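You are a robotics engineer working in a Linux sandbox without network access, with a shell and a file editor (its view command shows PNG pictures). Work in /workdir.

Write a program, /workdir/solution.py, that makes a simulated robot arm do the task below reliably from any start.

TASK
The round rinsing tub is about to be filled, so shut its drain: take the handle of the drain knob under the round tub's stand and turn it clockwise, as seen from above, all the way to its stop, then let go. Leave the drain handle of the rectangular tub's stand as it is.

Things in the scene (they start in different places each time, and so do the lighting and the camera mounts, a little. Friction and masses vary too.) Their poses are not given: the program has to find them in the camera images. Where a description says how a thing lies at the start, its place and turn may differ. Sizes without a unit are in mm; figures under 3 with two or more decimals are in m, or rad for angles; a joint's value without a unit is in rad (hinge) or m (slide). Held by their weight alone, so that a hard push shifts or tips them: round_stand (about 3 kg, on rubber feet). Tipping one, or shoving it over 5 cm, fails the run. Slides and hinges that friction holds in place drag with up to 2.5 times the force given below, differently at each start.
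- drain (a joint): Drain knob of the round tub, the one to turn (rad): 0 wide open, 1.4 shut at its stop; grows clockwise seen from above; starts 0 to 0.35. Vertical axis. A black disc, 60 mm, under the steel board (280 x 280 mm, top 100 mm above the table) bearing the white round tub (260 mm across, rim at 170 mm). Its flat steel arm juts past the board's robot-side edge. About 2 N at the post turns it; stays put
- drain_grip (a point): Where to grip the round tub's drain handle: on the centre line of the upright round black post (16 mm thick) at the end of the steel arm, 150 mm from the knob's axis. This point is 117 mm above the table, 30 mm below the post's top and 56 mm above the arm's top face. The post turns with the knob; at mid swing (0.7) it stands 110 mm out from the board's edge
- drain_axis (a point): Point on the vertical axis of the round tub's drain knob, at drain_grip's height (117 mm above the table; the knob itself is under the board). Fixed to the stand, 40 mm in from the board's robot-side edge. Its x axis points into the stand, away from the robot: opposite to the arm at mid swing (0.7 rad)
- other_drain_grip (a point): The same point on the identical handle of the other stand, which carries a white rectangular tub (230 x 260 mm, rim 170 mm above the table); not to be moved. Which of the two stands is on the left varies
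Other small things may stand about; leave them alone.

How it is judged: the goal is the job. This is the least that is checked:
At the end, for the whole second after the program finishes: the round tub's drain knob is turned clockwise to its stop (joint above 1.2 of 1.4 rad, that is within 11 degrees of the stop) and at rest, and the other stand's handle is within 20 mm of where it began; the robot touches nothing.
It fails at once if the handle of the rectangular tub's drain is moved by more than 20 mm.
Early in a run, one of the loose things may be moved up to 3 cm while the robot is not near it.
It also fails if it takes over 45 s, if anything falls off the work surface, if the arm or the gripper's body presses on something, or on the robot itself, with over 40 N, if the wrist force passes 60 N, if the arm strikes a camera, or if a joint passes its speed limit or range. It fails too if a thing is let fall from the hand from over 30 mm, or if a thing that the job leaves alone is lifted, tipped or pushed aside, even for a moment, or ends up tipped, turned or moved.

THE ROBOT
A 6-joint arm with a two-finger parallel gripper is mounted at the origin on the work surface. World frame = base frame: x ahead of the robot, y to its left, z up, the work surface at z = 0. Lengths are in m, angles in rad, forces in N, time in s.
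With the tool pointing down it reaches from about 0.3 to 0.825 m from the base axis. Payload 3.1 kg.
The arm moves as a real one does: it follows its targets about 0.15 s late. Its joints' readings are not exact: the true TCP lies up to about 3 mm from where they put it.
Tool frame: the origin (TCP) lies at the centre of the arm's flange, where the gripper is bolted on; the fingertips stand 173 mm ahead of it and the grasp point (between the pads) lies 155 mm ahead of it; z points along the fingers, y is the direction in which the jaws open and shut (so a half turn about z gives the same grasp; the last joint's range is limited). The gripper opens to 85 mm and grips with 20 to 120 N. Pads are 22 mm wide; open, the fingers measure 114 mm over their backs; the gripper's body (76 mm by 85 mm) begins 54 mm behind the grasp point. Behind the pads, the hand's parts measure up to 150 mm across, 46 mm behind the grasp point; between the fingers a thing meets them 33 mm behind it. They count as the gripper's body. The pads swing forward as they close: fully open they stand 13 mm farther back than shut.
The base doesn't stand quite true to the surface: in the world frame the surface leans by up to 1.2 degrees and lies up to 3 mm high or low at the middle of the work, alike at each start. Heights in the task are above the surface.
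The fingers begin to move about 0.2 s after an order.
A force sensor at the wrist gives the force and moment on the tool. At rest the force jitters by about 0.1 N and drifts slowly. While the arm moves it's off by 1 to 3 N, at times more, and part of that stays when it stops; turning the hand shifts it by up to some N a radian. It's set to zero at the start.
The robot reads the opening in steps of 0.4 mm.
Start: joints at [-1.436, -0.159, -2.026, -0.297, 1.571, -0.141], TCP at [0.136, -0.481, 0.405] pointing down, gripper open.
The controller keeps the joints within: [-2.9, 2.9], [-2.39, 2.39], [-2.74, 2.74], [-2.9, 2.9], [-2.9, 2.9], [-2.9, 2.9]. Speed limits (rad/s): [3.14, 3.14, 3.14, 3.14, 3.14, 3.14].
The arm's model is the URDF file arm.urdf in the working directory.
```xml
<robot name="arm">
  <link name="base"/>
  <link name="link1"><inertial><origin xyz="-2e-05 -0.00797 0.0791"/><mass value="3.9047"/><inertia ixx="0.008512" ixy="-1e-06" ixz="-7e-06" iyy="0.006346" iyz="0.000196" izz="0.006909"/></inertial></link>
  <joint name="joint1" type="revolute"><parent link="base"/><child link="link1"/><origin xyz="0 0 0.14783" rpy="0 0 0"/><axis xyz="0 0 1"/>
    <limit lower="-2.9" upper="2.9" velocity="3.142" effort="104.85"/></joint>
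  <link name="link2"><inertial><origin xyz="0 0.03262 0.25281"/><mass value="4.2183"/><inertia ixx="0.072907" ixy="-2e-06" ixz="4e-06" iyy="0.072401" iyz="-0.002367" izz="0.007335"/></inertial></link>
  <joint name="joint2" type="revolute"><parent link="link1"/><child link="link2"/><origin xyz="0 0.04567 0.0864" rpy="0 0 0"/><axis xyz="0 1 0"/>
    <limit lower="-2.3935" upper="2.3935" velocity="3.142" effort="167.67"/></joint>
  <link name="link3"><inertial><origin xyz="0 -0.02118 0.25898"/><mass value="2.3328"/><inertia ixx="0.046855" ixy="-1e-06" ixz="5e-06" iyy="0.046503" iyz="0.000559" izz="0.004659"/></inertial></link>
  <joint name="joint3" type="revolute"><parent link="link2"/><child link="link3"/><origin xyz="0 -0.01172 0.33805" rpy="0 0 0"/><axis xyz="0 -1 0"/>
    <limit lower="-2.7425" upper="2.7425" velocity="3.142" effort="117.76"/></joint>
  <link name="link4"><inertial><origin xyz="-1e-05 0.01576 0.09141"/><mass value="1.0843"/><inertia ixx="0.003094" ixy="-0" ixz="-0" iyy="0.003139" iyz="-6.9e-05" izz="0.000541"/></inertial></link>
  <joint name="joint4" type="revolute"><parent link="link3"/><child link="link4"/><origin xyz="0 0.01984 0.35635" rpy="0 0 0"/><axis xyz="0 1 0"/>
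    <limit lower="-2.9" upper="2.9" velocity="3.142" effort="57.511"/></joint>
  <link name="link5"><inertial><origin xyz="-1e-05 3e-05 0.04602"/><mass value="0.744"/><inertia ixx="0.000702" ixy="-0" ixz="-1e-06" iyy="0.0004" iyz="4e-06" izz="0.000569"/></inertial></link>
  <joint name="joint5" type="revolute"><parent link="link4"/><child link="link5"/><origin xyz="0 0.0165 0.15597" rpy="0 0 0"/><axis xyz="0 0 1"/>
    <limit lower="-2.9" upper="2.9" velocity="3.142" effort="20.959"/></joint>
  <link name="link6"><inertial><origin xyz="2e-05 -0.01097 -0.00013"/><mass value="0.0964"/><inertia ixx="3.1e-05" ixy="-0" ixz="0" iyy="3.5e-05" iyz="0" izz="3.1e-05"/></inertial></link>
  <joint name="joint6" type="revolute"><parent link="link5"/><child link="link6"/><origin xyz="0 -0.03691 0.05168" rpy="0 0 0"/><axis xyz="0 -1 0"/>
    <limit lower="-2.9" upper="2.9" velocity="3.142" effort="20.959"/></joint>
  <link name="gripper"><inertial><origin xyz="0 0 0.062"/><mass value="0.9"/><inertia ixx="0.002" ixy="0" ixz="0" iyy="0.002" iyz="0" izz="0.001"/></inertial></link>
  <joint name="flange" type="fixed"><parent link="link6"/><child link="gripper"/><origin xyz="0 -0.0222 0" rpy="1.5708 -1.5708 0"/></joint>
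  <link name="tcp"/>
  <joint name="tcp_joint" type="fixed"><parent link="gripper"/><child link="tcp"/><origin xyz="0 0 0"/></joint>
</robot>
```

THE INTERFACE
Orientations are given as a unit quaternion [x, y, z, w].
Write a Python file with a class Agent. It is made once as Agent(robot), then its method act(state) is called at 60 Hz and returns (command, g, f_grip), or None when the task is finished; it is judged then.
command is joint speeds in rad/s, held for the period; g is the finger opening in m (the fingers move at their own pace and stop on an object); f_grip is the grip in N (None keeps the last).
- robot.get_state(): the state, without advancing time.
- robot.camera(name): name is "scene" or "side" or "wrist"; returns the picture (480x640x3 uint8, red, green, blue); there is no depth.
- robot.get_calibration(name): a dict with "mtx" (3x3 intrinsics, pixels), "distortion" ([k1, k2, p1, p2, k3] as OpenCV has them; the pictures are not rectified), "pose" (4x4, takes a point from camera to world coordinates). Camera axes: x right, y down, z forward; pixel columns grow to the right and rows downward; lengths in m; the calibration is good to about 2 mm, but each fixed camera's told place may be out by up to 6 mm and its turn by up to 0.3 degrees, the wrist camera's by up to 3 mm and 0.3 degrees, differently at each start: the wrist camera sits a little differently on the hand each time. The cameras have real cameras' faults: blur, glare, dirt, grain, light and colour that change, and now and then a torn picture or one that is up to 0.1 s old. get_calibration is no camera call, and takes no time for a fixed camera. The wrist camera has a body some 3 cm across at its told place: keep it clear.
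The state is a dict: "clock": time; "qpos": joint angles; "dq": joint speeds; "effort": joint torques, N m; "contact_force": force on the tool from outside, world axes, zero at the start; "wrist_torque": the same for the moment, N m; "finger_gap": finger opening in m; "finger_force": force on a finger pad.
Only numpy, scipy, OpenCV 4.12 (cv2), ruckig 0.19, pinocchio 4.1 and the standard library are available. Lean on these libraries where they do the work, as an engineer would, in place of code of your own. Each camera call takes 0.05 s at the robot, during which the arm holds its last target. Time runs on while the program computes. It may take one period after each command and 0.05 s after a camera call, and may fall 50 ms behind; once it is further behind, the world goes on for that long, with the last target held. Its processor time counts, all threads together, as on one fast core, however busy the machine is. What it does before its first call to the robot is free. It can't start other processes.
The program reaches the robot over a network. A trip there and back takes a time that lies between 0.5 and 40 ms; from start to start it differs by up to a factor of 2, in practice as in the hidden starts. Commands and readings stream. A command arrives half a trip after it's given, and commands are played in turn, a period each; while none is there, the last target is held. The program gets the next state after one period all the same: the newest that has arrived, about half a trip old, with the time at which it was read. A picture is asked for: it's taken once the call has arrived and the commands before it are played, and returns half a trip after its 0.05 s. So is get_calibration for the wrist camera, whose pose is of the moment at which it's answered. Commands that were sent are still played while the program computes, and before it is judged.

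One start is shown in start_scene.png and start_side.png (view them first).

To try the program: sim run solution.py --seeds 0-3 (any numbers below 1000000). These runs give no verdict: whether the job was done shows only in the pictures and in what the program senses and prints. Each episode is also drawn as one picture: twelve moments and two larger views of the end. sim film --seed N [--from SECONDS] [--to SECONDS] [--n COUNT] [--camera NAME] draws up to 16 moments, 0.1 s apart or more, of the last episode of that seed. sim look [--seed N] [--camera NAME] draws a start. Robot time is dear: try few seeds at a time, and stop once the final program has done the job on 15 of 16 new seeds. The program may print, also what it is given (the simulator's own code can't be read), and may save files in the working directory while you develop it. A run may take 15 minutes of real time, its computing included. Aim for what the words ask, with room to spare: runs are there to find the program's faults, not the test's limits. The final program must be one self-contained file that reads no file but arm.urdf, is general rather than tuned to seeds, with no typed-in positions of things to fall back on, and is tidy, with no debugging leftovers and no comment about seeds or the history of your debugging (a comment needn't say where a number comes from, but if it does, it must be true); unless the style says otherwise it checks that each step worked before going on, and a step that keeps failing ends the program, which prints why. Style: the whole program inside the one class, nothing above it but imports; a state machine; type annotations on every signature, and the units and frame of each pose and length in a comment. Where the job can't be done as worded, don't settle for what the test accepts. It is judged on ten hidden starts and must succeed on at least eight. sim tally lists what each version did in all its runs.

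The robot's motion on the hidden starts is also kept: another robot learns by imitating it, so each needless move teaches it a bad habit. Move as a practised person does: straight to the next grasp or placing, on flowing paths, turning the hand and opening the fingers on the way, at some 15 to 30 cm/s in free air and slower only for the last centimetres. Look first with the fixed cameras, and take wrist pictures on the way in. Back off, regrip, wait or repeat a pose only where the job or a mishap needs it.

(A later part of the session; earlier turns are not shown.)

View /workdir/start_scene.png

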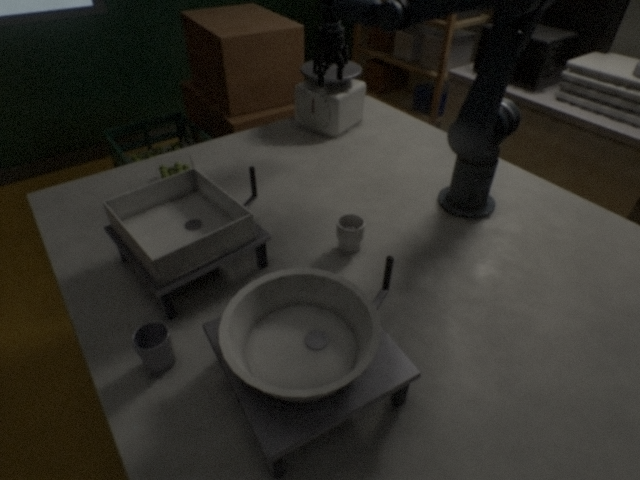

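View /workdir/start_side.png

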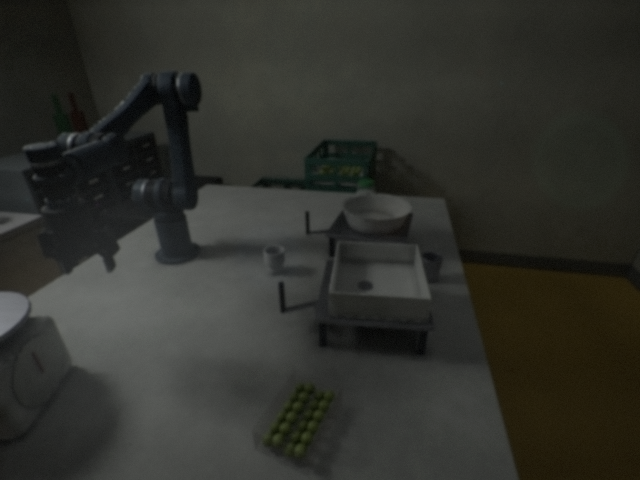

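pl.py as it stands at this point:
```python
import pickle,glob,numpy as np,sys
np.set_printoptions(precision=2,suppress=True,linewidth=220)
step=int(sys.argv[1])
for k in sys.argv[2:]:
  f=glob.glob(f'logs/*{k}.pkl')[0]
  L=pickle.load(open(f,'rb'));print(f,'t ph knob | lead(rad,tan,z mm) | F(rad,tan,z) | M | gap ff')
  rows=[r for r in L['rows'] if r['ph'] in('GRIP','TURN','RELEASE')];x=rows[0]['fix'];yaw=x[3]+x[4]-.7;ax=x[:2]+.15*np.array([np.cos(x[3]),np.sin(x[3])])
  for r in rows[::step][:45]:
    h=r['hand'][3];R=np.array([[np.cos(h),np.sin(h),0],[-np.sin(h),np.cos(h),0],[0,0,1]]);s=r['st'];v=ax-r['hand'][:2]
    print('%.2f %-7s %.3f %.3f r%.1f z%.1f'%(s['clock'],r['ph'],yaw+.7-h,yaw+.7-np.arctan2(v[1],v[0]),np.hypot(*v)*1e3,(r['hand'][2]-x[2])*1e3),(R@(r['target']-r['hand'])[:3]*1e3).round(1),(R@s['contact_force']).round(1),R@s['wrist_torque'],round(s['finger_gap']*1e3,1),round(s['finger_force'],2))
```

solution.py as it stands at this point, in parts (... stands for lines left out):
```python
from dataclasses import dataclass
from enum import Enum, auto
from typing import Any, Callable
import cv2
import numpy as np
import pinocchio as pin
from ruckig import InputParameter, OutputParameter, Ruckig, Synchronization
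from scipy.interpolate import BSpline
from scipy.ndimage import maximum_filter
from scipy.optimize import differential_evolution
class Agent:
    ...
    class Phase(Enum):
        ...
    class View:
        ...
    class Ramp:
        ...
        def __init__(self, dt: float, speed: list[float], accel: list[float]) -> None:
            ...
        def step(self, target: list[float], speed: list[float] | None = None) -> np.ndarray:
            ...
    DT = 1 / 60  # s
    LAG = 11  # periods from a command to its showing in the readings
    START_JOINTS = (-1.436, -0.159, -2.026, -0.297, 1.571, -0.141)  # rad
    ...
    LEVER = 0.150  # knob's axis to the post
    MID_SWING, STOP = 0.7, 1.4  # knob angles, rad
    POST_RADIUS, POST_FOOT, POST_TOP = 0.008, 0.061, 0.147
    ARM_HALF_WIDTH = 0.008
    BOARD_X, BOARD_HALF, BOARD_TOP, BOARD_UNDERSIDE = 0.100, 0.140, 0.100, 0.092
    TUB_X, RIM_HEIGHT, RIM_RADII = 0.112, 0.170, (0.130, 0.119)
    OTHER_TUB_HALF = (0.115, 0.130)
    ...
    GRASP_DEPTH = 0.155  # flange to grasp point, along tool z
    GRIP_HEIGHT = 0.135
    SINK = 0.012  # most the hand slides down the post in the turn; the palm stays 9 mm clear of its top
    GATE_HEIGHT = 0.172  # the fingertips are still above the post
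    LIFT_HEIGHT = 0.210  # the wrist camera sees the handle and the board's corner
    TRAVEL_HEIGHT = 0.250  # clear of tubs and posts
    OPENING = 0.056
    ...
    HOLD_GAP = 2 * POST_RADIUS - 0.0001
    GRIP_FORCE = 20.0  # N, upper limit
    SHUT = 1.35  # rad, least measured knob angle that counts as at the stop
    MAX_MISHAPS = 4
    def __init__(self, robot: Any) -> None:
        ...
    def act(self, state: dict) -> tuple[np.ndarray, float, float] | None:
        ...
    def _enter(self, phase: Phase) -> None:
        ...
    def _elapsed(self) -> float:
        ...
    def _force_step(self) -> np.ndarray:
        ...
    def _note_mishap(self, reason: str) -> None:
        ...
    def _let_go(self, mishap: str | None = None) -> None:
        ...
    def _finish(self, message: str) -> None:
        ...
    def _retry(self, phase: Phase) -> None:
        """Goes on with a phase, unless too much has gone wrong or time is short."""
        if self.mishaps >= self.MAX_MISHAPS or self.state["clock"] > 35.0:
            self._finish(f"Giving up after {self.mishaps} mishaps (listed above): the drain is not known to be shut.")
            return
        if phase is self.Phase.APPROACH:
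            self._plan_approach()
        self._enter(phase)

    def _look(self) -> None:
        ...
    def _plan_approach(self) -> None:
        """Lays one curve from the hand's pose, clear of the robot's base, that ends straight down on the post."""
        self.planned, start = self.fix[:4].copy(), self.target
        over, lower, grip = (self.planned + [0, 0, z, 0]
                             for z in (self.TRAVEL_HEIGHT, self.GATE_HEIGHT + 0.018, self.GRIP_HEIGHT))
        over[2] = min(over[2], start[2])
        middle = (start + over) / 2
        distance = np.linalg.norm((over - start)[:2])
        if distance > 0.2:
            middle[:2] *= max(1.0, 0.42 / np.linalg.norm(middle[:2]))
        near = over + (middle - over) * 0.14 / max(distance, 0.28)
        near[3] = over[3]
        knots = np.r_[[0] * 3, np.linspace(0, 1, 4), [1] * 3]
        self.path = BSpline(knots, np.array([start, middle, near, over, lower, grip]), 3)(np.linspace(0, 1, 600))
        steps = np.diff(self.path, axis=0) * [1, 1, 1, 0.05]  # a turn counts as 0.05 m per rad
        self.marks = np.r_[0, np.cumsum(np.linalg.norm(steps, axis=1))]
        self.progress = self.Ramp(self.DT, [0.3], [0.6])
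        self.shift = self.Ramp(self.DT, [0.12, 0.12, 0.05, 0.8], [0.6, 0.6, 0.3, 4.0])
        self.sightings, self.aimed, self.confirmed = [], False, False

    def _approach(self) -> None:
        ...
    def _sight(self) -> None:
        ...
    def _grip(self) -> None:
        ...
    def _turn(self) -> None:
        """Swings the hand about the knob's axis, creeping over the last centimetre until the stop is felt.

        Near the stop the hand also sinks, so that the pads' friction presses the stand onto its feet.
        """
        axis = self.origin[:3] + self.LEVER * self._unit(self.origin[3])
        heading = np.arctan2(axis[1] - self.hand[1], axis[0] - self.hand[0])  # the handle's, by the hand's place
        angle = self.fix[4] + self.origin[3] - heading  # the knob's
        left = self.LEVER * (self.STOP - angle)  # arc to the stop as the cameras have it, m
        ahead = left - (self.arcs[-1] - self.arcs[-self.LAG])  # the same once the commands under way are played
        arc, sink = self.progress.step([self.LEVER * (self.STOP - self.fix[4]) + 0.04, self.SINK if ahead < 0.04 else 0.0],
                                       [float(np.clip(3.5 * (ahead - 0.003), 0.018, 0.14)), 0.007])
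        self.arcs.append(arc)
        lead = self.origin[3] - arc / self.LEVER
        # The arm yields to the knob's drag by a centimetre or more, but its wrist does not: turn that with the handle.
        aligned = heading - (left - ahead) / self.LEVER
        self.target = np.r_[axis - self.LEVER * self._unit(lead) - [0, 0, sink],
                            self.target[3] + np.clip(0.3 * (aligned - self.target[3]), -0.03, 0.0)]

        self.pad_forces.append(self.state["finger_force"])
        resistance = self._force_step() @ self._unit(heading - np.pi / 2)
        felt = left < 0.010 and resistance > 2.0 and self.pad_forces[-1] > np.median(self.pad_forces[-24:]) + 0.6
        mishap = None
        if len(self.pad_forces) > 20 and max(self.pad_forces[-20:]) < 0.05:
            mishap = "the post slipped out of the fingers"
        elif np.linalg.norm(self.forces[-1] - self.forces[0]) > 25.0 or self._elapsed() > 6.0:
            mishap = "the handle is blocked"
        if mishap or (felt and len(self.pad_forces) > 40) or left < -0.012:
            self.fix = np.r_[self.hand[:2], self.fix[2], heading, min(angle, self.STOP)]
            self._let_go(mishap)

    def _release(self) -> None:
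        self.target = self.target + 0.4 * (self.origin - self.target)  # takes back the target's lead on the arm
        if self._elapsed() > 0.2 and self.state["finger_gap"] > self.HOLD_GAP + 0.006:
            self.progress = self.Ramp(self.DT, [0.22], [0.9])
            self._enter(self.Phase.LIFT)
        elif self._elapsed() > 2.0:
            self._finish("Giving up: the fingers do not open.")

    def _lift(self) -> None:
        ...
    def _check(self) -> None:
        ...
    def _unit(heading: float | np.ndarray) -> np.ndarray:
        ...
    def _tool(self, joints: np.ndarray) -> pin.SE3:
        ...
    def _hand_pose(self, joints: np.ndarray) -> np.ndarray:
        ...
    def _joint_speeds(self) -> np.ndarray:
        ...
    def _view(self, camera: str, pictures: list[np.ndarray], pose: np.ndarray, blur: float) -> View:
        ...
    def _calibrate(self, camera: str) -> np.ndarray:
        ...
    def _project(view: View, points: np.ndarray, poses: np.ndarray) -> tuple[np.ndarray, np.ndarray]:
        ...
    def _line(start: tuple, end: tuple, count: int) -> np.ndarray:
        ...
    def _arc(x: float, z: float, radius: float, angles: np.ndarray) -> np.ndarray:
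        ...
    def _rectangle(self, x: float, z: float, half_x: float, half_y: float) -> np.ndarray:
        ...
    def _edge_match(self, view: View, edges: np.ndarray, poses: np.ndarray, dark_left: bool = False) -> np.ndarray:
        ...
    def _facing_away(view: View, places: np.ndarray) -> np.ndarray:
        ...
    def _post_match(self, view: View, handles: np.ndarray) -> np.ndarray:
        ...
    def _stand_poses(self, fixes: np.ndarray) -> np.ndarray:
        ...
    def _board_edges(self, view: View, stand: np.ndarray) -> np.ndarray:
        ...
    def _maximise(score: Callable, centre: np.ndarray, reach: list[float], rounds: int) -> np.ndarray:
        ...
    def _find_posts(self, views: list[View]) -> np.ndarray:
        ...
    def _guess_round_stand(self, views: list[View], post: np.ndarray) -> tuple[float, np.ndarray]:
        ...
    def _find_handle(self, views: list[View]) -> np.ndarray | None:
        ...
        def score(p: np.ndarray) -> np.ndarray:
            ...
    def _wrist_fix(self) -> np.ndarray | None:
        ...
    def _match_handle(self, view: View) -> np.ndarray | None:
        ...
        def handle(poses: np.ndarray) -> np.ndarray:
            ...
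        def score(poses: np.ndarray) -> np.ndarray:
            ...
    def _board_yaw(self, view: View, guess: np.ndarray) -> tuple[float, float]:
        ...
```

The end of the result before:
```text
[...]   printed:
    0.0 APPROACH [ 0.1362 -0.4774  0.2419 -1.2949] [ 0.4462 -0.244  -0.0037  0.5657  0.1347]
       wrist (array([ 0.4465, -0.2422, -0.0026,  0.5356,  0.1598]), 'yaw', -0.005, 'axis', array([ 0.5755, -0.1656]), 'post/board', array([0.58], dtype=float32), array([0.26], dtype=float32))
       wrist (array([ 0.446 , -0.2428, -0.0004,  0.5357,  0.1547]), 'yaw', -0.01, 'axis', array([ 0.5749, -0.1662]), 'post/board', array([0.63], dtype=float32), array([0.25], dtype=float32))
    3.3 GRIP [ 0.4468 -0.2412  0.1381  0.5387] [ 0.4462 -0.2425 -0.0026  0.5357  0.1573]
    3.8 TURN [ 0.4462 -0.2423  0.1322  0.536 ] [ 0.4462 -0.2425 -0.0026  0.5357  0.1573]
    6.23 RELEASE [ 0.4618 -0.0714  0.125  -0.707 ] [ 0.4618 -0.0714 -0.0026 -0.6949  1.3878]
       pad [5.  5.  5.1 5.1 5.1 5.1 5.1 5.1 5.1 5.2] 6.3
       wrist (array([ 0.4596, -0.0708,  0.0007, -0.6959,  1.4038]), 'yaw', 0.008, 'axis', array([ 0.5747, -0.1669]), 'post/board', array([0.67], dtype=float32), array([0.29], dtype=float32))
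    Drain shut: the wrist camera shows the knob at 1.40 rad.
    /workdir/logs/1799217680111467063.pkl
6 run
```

```bash
cd /workdir; python pl.py 6 703156 467063 | grep -v GRIP; python - <<'E'
import pickle,glob,numpy as np
L=pickle.load(open(glob.glob('logs/*637154.pkl')[0],'rb'));R=L['rows'][::6]
for a,b in zip(R,R[1:]): print('%.2f %s %.0f z%.0f |'%(b['st']['clock'],b['ph'][:2],100*np.linalg.norm((b['hand']-a['hand'])[:3])/(b['st']['clock']-a['st']['clock']),b['hand'][2]*1e3),end=' ')
E
ls -t pics | head -8
```

```text
logs/1799217655065703156.pkl t ph knob | lead(rad,tan,z mm) | F(rad,tan,z) | M | gap ff
3.83 TURN    0.368 0.370 r150.1 z134.8 [ 0.1 -0.2  0.2] [1.1 6.4 2.9] [0.88 0.2  0.07] 16.9 2.36
3.93 TURN    0.368 0.370 r150.0 z134.8 [0.  0.3 0.2] [1.7 5.8 2.8] [0.63 0.17 0.07] 16.1 3.71
4.03 TURN    0.370 0.370 r150.1 z134.8 [0.1 4.3 0.2] [1.8 6.6 3.2] [0.8  0.12 0.08] 16.1 3.97
4.13 TURN    0.378 0.372 r150.2 z134.5 [ 0.7 12.5  0.5] [ 7.1 -0.7  4.7] [-0.48 -0.82  0.06] 16.1 3.34
4.23 TURN    0.405 0.393 r152.0 z133.8 [ 3.3 21.8  1.2] [ 9.1 -3.   3.1] [-0.85 -1.18  0.04] 16.1 3.7
4.33 TURN    0.453 0.439 r153.8 z133.4 [ 6.2 28.8  1.6] [ 9.9 -3.2  1.3] [-0.84 -1.25  0.04] 16.1 3.91
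4.43 TURN    0.514 0.511 r154.3 z133.2 [ 7.6 31.9  1.8] [ 7.3 -2.   1.4] [-0.81 -0.99  0.04] 16.1 2.85
4.53 TURN    0.587 0.591 r154.5 z133.1 [ 8.5 33.8  1.9] [ 3.6 -3.8  2.9] [-0.87 -0.15 -0.  ] 15.8 2.63
4.63 TURN    0.669 0.674 r154.5 z132.7 [ 8.9 35.2  2.3] [-2.5 -4.4  3.5] [-0.92  0.69 -0.05] 15.8 2.83
4.73 TURN    0.749 0.764 r153.8 z132.1 [ 8.7 35.6  2.9] [-3.4 -3.9  2.7] [-0.88  0.77 -0.05] 15.8 2.82
4.83 TURN    0.833 0.856 r152.9 z131.6 [ 8.2 35.9  3.4] [-1.6 -2.3  1.4] [-0.85  0.77 -0.04] 15.8 2.81
4.93 TURN    0.920 0.948 r151.9 z131.2 [ 7.4 36.   3.8] [-2.7 -4.2  0.2] [-0.83  0.8  -0.04] 15.8 2.97
5.03 TURN    1.010 1.040 r151.4 z131.0 [ 6.8 35.5  4. ] [-3.2 -3.7 -0.7] [-0.81  0.85 -0.04] 15.8 3.43
5.13 TURN    1.101 1.133 r151.8 z130.8 [ 6.3 31.9  3.6] [-3.2 -3.8  4.9] [-0.78  0.79 -0.04] 15.8 4.13
5.23 TURN    1.187 1.214 r151.5 z130.4 [ 4.4 25.4  3.3] [-5.5 -4.2  5.1] [-0.74  1.09 -0.04] 15.8 4.74
5.33 TURN    1.255 1.274 r151.1 z129.9 [ 2.6 18.7  3.1] [-6.8 -3.1  5.2] [-0.71  1.16 -0.04] 15.8 5.23
5.43 TURN    1.299 1.310 r150.7 z129.5 [ 1.6 15.5  2.7] [-6.8 -3.6  6.9] [-0.74  1.24 -0.04] 15.8 5.51
5.53 TURN    1.325 1.330 r150.3 z129.2 [ 1.1 15.2  2.4] [-5.7 -3.8  6.9] [-0.73  1.11 -0.03] 15.8 5.62
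5.63 TURN    1.347 1.347 r149.9 z128.8 [ 0.5 13.5  2.1] [-5.2 -4.   7.8] [-0.73  1.08 -0.03] 15.8 5.69
5.73 TURN    1.367 1.361 r149.5 z128.4 [-0.  12.9  1.8] [-5.  -3.3  8.3] [-0.73  1.03 -0.03] 15.8 5.72
5.83 TURN    1.380 1.371 r149.2 z128.0 [-0.4 13.2  1.5] [-4.8 -3.9  8.6] [-0.75  0.99 -0.03] 15.8 5.75
5.93 TURN    1.391 1.381 r148.8 z127.5 [-0.7 13.4  1.3] [-4.8 -4.1  9.1] [-0.76  0.98 -0.02] 15.8 5.75
6.03 TURN    1.404 1.393 r148.5 z127.0 [-1.  13.4  1.1] [-4.1 -3.5  9. ] [-0.73  0.86 -0.03] 15.8 5.73
6.13 TURN    1.417 1.406 r148.2 z126.5 [-1.3 13.4  0.9] [-4.4 -4.4 10.1] [-0.77  0.88 -0.01] 15.8 5.74
6.23 TURN    1.429 1.418 r147.9 z126.0 [-1.6 13.3  0.7] [-4.  -4.1 10.1] [-0.76  0.83 -0.02] 15.8 5.73
6.33 TURN    1.441 1.430 r147.7 z125.4 [-1.9 13.3  0.5] [-2.9 -3.6 10.4] [-0.76  0.74 -0.01] 15.8 5.71
6.43 TURN    1.453 1.442 r147.4 z124.9 [-2.1 13.2  0.4] [-2.9 -4.1 10.8] [-0.78  0.74 -0.01] 15.8 5.72
6.53 RELEASE 1.467 1.448 r147.0 z124.1 [-1.1  4.8  0.5] [ -6.2 -11.5  14.7] [-2.06  1.26  0.  ] 16.1 7.91
6.63 RELEASE 1.475 1.450 r146.6 z123.7 [-0.6 -0.1  0.7] [ -7.6 -10.1  12.5] [-1.88  1.39 -0.02] 16.1 7.79
6.73 RELEASE 1.478 1.445 r146.0 z123.2 [-1.3  0.4  1.2] [-0.1  2.7  1.4] [ 0.38  0.1  -0.01] 16.5 0.76
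logs/1799217680111467063.pkl t ph knob | lead(rad,tan,z mm) | F(rad,tan,z) | M | gap ff
3.80 TURN    0.157 0.159 r149.9 z134.8 [-0.1 -0.2  0.2] [-7.3 -1.6  1.8] [ 0.45  0.23 -0.09] 16.5 1.46
3.90 TURN    0.157 0.159 r149.9 z134.8 [-0.1  0.3  0.2] [-7.6 -1.2  1.9] [ 0.42  0.29 -0.08] 16.1 3.36
4.00 TURN    0.159 0.159 r149.9 z134.8 [0.  4.3 0.2] [-6.6 -2.4  2.5] [ 0.24  0.14 -0.09] 16.1 3.29
4.10 TURN    0.167 0.163 r150.1 z134.6 [ 0.5 12.1  0.4] [-2.4 -7.8  4. ] [-0.69 -0.6  -0.07] 16.1 3.13
4.20 TURN    0.193 0.198 r150.9 z134.0 [ 2.2 19.4  1. ] [-1.6 -8.6  3.8] [-0.74 -0.7  -0.09] 16.1 3.67
4.30 TURN    0.243 0.260 r151.0 z133.9 [ 3.3 24.   1.1] [-1.8 -7.5  2.3] [-0.78 -0.6  -0.08] 16.1 3.8
4.40 TURN    0.316 0.340 r151.1 z133.8 [ 4.  25.9  1.2] [-1.3 -8.3  2.1] [-0.79 -0.5  -0.08] 16.1 3.71
4.50 TURN    0.402 0.426 r151.2 z133.8 [ 4.3 26.9  1.2] [-0.  -8.2  1.1] [-0.75 -0.63 -0.06] 16.1 3.36
4.60 TURN    0.489 0.513 r151.3 z133.7 [ 4.5 27.9  1.3] [ 0.7 -7.1 -1.8] [-0.71 -0.66 -0.04] 15.8 2.92
4.70 TURN    0.579 0.597 r151.3 z133.6 [ 4.8 29.3  1.4] [ 1.  -7.7 -2.8] [-0.66 -0.73 -0.02] 15.8 2.57
4.80 TURN    0.669 0.665 r152.3 z133.8 [ 5.9 33.   1.2] [-1.9 -8.4 -0.6] [-0.69 -0.19 -0.02] 15.8 1.72
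4.90 TURN    0.751 0.754 r151.9 z133.5 [ 5.9 33.6  1.5] [-7.8 -7.6  0.8] [-0.66  0.74 -0.07] 15.8 2.27
5.00 TURN    0.830 0.846 r151.1 z133.2 [ 5.5 33.7  1.8] [-7.8 -7.6  1. ] [-0.62  0.79 -0.06] 15.8 2.43
5.10 TURN    0.915 0.939 r150.2 z132.9 [ 4.9 33.8  2.1] [-7.2 -7.2  0.2] [-0.59  0.84 -0.03] 15.8 2.69
5.20 TURN    1.004 1.033 r150.3 z132.8 [ 5.  33.3  2.1] [-2.4 -7.2 -0.8] [-0.58 -0.13 -0.02] 15.8 2.88
5.30 TURN    1.096 1.125 r150.2 z132.5 [ 4.3 30.4  2. ] [-3.7 -7.8  6.9] [-0.58  0.5  -0.02] 15.8 3.55
5.40 TURN    1.183 1.208 r150.0 z132.1 [ 2.6 24.4  1.7] [-4.6 -7.3  6.5] [-0.53  0.6  -0.01] 15.8 4.07
5.50 TURN    1.253 1.270 r149.6 z131.6 [ 0.9 17.5  1.5] [-5.6 -6.1  7.5] [-0.49  0.7  -0.02] 15.8 4.49
5.60 TURN    1.298 1.307 r149.3 z131.1 [-0.  13.4  1.3] [-5.4 -6.2  8.2] [-0.46  0.7  -0.02] 15.8 4.74
5.70 TURN    1.322 1.325 r149.0 z130.6 [-0.4 13.2  1.1] [-5.5 -6.3  8.6] [-0.47  0.68 -0.01] 15.8 4.9
5.80 TURN    1.339 1.340 r148.7 z130.1 [-0.7 12.6  0.9] [-5.  -5.9  8.8] [-0.47  0.67 -0.01] 15.8 5.05
5.90 TURN    1.358 1.355 r148.4 z129.6 [-1.2 11.5  0.7] [-4.4 -5.9  9.1] [-0.47  0.61 -0.01] 15.8 5.06
6.00 TURN    1.373 1.365 r148.2 z129.0 [-1.4 11.8  0.6] [-4.3 -5.9  9.1] [-0.47  0.55 -0.01] 15.8 5.08
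6.10 TURN    1.383 1.375 r148.0 z128.4 [-1.6 12.   0.5] [-4.1 -5.6  8.8] [-0.48  0.52 -0.  ] 15.8 5.09
6.20 TURN    1.395 1.387 r147.8 z127.8 [-1.8 12.1  0.4] [-3.5 -5.5  9.6] [-0.53  0.52 -0.  ] 15.8 5.22
6.30 RELEASE 1.409 1.389 r147.3 z127.0 [-0.6  1.5  0.6] [ -9.2 -15.9  16.3] [-2.34  1.41 -0.01] 15.8 8.64
6.40 RELEASE 1.414 1.386 r146.8 z126.7 [-0.9  0.3  0.9] [-6.8 -5.1  7.6] [-0.4   1.04 -0.02] 15.8 5.22
0.43 AP 0 z242 | 0.53 AP 0 z242 | 0.63 AP 2 z244 | 0.73 AP 6 z248 | 0.83 AP 13 z250 | 0.93 AP 19 z251 | 1.03 AP 25 z251 | 1.13 AP 28 z251 | 1.23 AP 29 z251 | 1.33 AP 30 z251 | 1.43 AP 30 z250 | 1.53 AP 30 z250 | 1.63 AP 30 z250 | 1.73 AP 30 z250 | 1.83 AP 30 z250 | 1.93 AP 30 z249 | 2.03 AP 30 z249 | 2.13 AP 30 z249 | 2.23 AP 30 z247 | 2.33 AP 30 z244 | 2.43 AP 30 z243 | 2.53 AP 30 z243 | 2.63 AP 30 z243 | 2.73 AP 30 z243 | 2.83 AP 30 z243 | 2.93 AP 30 z243 | 3.03 AP 30 z242 | 3.13 AP 30 z242 | 3.23 AP 30 z242 | 3.33 AP 29 z242 | 3.43 AP 27 z241 | 3.53 AP 24 z238 | 3.63 AP 21 z231 | 3.80 AP 15 z215 | 3.90 AP 9 z206 | 4.06 AP 12 z187 | 4.16 AP 8 z179 | 4.26 AP 9 z170 | 4.36 AP 10 z160 | 4.46 AP 9 z151 | 4.56 AP 8 z143 | 4.66 GR 7 z136 | 4.76 GR 4 z132 | 4.86 GR 1 z131 | 4.96 GR 0 z131 | 5.06 GR 0 z131 | 5.16 GR 1 z131 | 5.26 TU 0 z131 | 5.36 TU 0 z131 | 5.46 TU 0 z131 | 5.56 TU 1 z130 | 5.66 TU 7 z128 | 5.76 TU 11 z127 | 5.86 TU 13 z127 | 5.96 TU 14 z127 | 6.06 TU 14 z127 | 6.16 TU 14 z126 | 6.26 TU 14 z126 | 6.36 TU 14 z126 | 6.46 TU 14 z126 | 6.56 TU 14 z126 | 6.66 TU 14 z126 | 6.76 TU 14 z126 | 6.86 TU 11 z126 | 6.96 TU 8 z126 | 7.06 TU 4 z126 | 7.16 TU 2 z126 | 7.26 TU 2 z126 | 7.36 TU 2 z126 | 7.46 TU 2 z125 | 7.56 RE 2 z125 | 7.66 RE 1 z124 | 7.76 RE 1 z124 | 7.86 LI 2 z123 | 7.96 LI 2 z122 | 8.06 LI 2 z124 | 8.16 LI 7 z131 | 8.26 LI 17 z148 | 8.36 LI 21 z169 | 8.46 LI 18 z187 | 8.56 LI 11 z197 | 8.66 LI 4 z202 | film_38_20.png
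film_38_19.png
film_38_18.png
film_38_16.png
film_38_15.png
film_38_14.png
t.png
film_32_18.png
```

```bash
cd /workdir; python - <<'E'
s=open('solution.py').read()
def rep(a,b):
    global s
    assert a in s,a
    s=s.replace(a,b)
rep('''        arc, sink = self.progress.step([self.LEVER * (self.STOP - self.fix[4]) + 0.04, self.SINK if ahead < 0.04 else 0.0],
                                       [float(np.clip(3.5 * (ahead - 0.003), 0.018, 0.14)), 0.007])
''','''        pressing = self.forces[-1][2] > 6.0
        arc, sink = self.progress.step(
            [self.LEVER * (self.STOP - self.fix[4]) + 0.04, self.SINK if ahead < 0.04 or self.target[2] < self.origin[2] else 0.0],
            [float(np.clip(3.5 * (ahead - 0.003), 0.018, 0.14)), 0.0005 if pressing else 0.007])
''')
rep('''        arc, sink = self.progress.step(
            [self.LEVER * (self.STOP - self.fix[4]) + 0.04, self.SINK if ahead < 0.04 or self.target[2] < self.origin[2] else 0.0],
''','''        arc, sink = self.progress.step(
            [self.LEVER * (self.STOP - self.fix[4]) + 0.04, self.SINK if ahead < 0.04 else 0.0],
''')
rep('self.state["clock"] > 35.0','self.state["clock"] > 32.0')
rep("self.HOLD_GAP + 0.006","self.HOLD_GAP + 0.002")
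rep('''        over[2] = min(over[2], start[2])
        middle = (start + over) / 2
        distance = np.linalg.norm((over - start)[:2])
''','''        distance = np.linalg.norm((over - start)[:2])
        if distance < 0.06:
            over[2] = start[2]
        middle = (start + over) / 2
''')
open('solution.py','w').write(s)
E
cat solution.py tail.txt > dev.py
(cat dev.py; cat <<'E'
B2=Agent
class Agent(B2):
    def _find_handle(s,v):
        f=super()._find_handle(v); return f+[.02,-.023,0,.08,0]
    def _force_step(s):
        if s.phase.name=='TURN' and s.mishaps==0 and len(s.pad_forces)==50: s.forces[0]=s.forces[0]+40
        return super()._force_step()
E
) > f1.py
(cat dev.py; cat <<'E'
B2=Agent
class Agent(B2):
    n=0
    def _match_handle(s,v):
        s.n+=1
        return None if s.n<=9 else super()._match_handle(v)
E
) > f2.py
(sim run f1.py --seeds 21; sim run f2.py --seeds 22,19) | cut -c1-150
```

```text
seed 21: ran (13.54 s, 0.12 s of it while the program computed)
  peaks (forces smoothed over 0.04 s; joint_speed as a share of its limit): {'wrist_N': 14.71, 'joint_speed': 0.36}
  printed:
    0.0 APPROACH [ 0.1362 -0.4774  0.2419 -1.2949] [ 0.5147  0.11   -0.0043  0.4572  0.1451]
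       wrist (array([ 0.4989,  0.1344, -0.0028,  0.3906,  0.1667]), 'yaw', -0.143, 'axis', array([0.6376, 0.1915]), 'post/board', array([0.35], dtype=
       wrist (array([ 0.4978,  0.1339, -0.0052,  0.3798,  0.1575]), 'yaw', -0.163, 'axis', array([0.6371, 0.1895]), 'post/board', array([0.39], dtype=
    4.53 GRIP [0.4975 0.1361 0.1354 0.3896] [ 0.4983  0.1342 -0.0042  0.3852  0.1621]
    5.03 TURN [0.498  0.1355 0.1306 0.3851] [ 0.4983  0.1342 -0.0042  0.3852  0.1621]
    TURN: the handle is blocked
    5.86 RELEASE [0.4875 0.1856 0.1271 0.0582] [ 0.4875  0.1856 -0.0042  0.033   0.5143]
       pad [2.8 2.1 1.7 1.7 1.7 1.7 1.7 1.7 1.6 1.6] 1.6
    6.11 LIFT [0.4874 0.1967 0.1259 0.0202] [ 0.4875  0.1856 -0.0042  0.033   0.5143]
    7.01 CHECK [0.4873 0.1825 0.202  0.0525] [ 0.4875  0.1856 -0.0042  0.033   0.5143]
       wrist (array([ 0.4875,  0.197 , -0.0047, -0.0676,  0.6049]), 'yaw', -0.163, 'axis', array([0.6371, 0.1868]), 'post/board', array([0.5], dtype=f
       wrist (array([ 0.4875,  0.1969, -0.0045, -0.0649,  0.6022]), 'yaw', -0.163, 'axis', array([0.6372, 0.1872]), 'post/board', array([0.49], dtype=
       wrist (array([ 0.4874,  0.197 , -0.005 , -0.0696,  0.6069]), 'yaw', -0.163, 'axis', array([0.6371, 0.1865]), 'post/board', array([0.5], dtype=f
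    CHECK: the knob stands at only 0.61 rad
    7.03 APPROACH [0.4873 0.1825 0.2023 0.0525] [ 0.4874  0.197  -0.0042 -0.0696  0.6069]
       wrist (array([ 0.4891,  0.1973, -0.0009, -0.0666,  0.6039]), 'yaw', -0.163, 'axis', array([0.6387, 0.1873]), 'post/board', array([0.49], dtype=
       wrist (array([ 0.4869,  0.1962, -0.0053, -0.0507,  0.588 ]), 'yaw', -0.163, 'axis', array([0.6367, 0.1886]), 'post/board', array([0.51], dtype=
    8.5 GRIP [ 0.4874  0.1979  0.1365 -0.0568] [ 0.488   0.1967 -0.0037 -0.0586  0.5959]
    9.02 TURN [ 0.4877  0.1978  0.1312 -0.0586] [ 0.488   0.1967 -0.0037 -0.0586  0.5959]
    10.97 RELEASE [ 0.5423  0.302   0.1249 -0.8684] [ 0.5423  0.302  -0.0037 -0.8739  1.4   ]
       pad [2.5 2.4 2.3 2.3 2.3 2.2 2.2 2.2 2.2 2.2] 3.4
    11.22 LIFT [ 0.5434  0.3028  0.1242 -0.8767] [ 0.5423  0.302  -0.0037 -0.8739  1.4   ]
    12.15 CHECK [ 0.5413  0.3011  0.2025 -0.8694] [ 0.5423  0.302  -0.0037 -0.8739  1.4   ]
       wrist (array([ 0.5405,  0.3037, -0.005 , -0.8617,  1.3978]), 'yaw', -0.164, 'axis', array([0.6382, 0.1899]), 'post/board', array([0.63], dtype=
    Drain shut: the wrist camera shows the knob at 1.40 rad.
    12.17 DONE [ 0.5414  0.3012  0.2028 -0.8693] [ 0.5423  0.302  -0.0037 -0.8739  1.4   ]
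    /workdir/logs/1799217769059729561.pkl
seed 21 drawn, picture: /workdir/pics/film_39_21.png
1 run
seed 22: ran (12.28 s, 0.2 s of it while the program computed)
  peaks (forces smoothed over 0.04 s; joint_speed as a share of its limit): {'wrist_N': 10.72, 'joint_speed': 0.37}
  printed:
    0.0 APPROACH [ 0.1362 -0.4774  0.2419 -1.2949] [ 0.4912 -0.243  -0.0032  0.7317  0.1807]
    APPROACH: the wrist camera does not confirm the handle
    3.92 RELEASE [ 0.4908 -0.2432  0.1684  0.7317] [ 0.4912 -0.243  -0.0032  0.7317  0.1807]
    4.13 LIFT [ 0.4908 -0.2432  0.1684  0.7316] [ 0.4912 -0.243  -0.0032  0.7317  0.1807]
    4.85 CHECK [ 0.49   -0.2429  0.2028  0.7313] [ 0.4912 -0.243  -0.0032  0.7317  0.1807]
    CHECK: the wrist camera does not show the handle
    4.87 LOOK [ 0.49   -0.2429  0.2031  0.7313] [ 0.4912 -0.243  -0.0032  0.7317  0.1807]
    5.1 APPROACH [ 0.4903 -0.2431  0.2054  0.7312] [ 0.4914 -0.2423 -0.0022  0.7237  0.1706]
       wrist (array([ 0.4969, -0.25  , -0.0031,  0.7366,  0.1477]), 'yaw', 0.184, 'axis', array([ 0.608 , -0.1493]), 'post/board', array([0.62], dtype
       wrist (array([ 0.4968, -0.2501, -0.0031,  0.7344,  0.1499]), 'yaw', 0.184, 'axis', array([ 0.6081, -0.1496]), 'post/board', array([0.61], dtype
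    6.92 GRIP [ 0.4971 -0.2503  0.139   0.7353] [ 0.4968 -0.25   -0.0027  0.7355  0.1488]
    7.42 TURN [ 0.4966 -0.25    0.1322  0.7356] [ 0.4968 -0.25   -0.0027  0.7355  0.1488]
    9.71 RELEASE [ 0.4783 -0.0734  0.1265 -0.507 ] [ 0.4783 -0.0734 -0.0027 -0.53    1.4   ]
       pad [2.7 2.8 2.8 2.9 2.7 2.3 2.1 2.  1.9 1.9] 4.5
    9.96 LIFT [ 0.4799 -0.071   0.1263 -0.515 ] [ 0.4783 -0.0734 -0.0027 -0.53    1.4   ]
    10.84 CHECK [ 0.4777 -0.0728  0.2034 -0.5076] [ 0.4783 -0.0734 -0.0027 -0.53    1.4   ]
       wrist (array([ 0.4789, -0.0728,  0.0008, -0.5339,  1.4089]), 'yaw', 0.175, 'axis', array([ 0.6081, -0.1491]), 'post/board', array([0.68], dtype
    Drain shut: the wrist camera shows the knob at 1.41 rad.
    10.86 DONE [ 0.4776 -0.0728  0.2038 -0.5076] [ 0.4783 -0.0734 -0.0027 -0.53    1.4   ]
    /workdir/logs/1799217814933833577.pkl
seed 19: ran (12.77 s, 0.16 s of it while the program computed)
  peaks (forces smoothed over 0.04 s; joint_speed as a share of its limit): {'wrist_N': 13.56, 'joint_speed': 0.38}
  printed:
    0.0 APPROACH [ 0.1362 -0.4774  0.2419 -1.2949] [ 0.4832 -0.2    -0.0019  0.6264  0.0078]
    APPROACH: the wrist camera does not confirm the handle
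    3.98 RELEASE [ 0.4829 -0.2002  0.1697  0.6264] [ 0.4832 -0.2    -0.0019  0.6264  0.0078]
    4.19 LIFT [ 0.4828 -0.2002  0.1696  0.6263] [ 0.4832 -0.2    -0.0019  0.6264  0.0078]
    4.92 CHECK [ 0.4821 -0.1999  0.2043  0.626 ] [ 0.4832 -0.2    -0.0019  0.6264  0.0078]
    CHECK: the wrist camera does not show the handle
    4.94 LOOK [ 0.4821 -0.1999  0.2046  0.626 ] [ 0.4832 -0.2    -0.0019  0.6264  0.0078]
    5.16 APPROACH [ 0.4824 -0.2001  0.2067  0.626 ] [ 0.4836 -0.2002 -0.0028  0.6232  0.0151]
       wrist (array([ 0.4807, -0.2049, -0.007 ,  0.6096,  0.0337]), 'yaw', -0.057, 'axis', array([ 0.6037, -0.119 ]), 'post/board', array([0.61], dtyp
       wrist (array([ 0.4809, -0.2049, -0.0073,  0.6055,  0.0379]), 'yaw', -0.057, 'axis', array([ 0.6042, -0.1195]), 'post/board', array([0.62], dtyp
    6.94 GRIP [ 0.4807 -0.205   0.1362  0.6076] [ 0.4808 -0.2049 -0.0049  0.6075  0.0358]
    7.44 TURN [ 0.4807 -0.2049  0.1299  0.6076] [ 0.4808 -0.2049 -0.0049  0.6075  0.0358]
    10.22 RELEASE [ 0.4984 -0.0139  0.1239 -0.7914] [ 0.4984 -0.0139 -0.0049 -0.7848  1.4   ]
       pad [4.3 4.2 4.  4.  4.1 3.9 4.  3.9 3.9 4.3] 5.8
    10.47 LIFT [ 0.4986 -0.0147  0.1225 -0.8002] [ 0.4984 -0.0139 -0.0049 -0.7848  1.4   ]
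    11.38 CHECK [ 0.497  -0.0156  0.2011 -0.7953] [ 0.4984 -0.0139 -0.0049 -0.7848  1.4   ]
       wrist (array([ 0.4983, -0.0131, -0.0004, -0.7681,  1.4033]), 'yaw', -0.065, 'axis', array([ 0.6062, -0.1173]), 'post/board', array([0.59], dtyp
    Drain shut: the wrist camera shows the knob at 1.40 rad.
    11.39 DONE [ 0.497  -0.0156  0.2014 -0.7953] [ 0.4984 -0.0139 -0.0049 -0.7848  1.4   ]
    /workdir/logs/1799217811438240445.pkl
seed 19 drawn, picture: /workdir/pics/film_41_19.png
seed 22 drawn, picture: /workdir/pics/film_41_22.png
2 run
```

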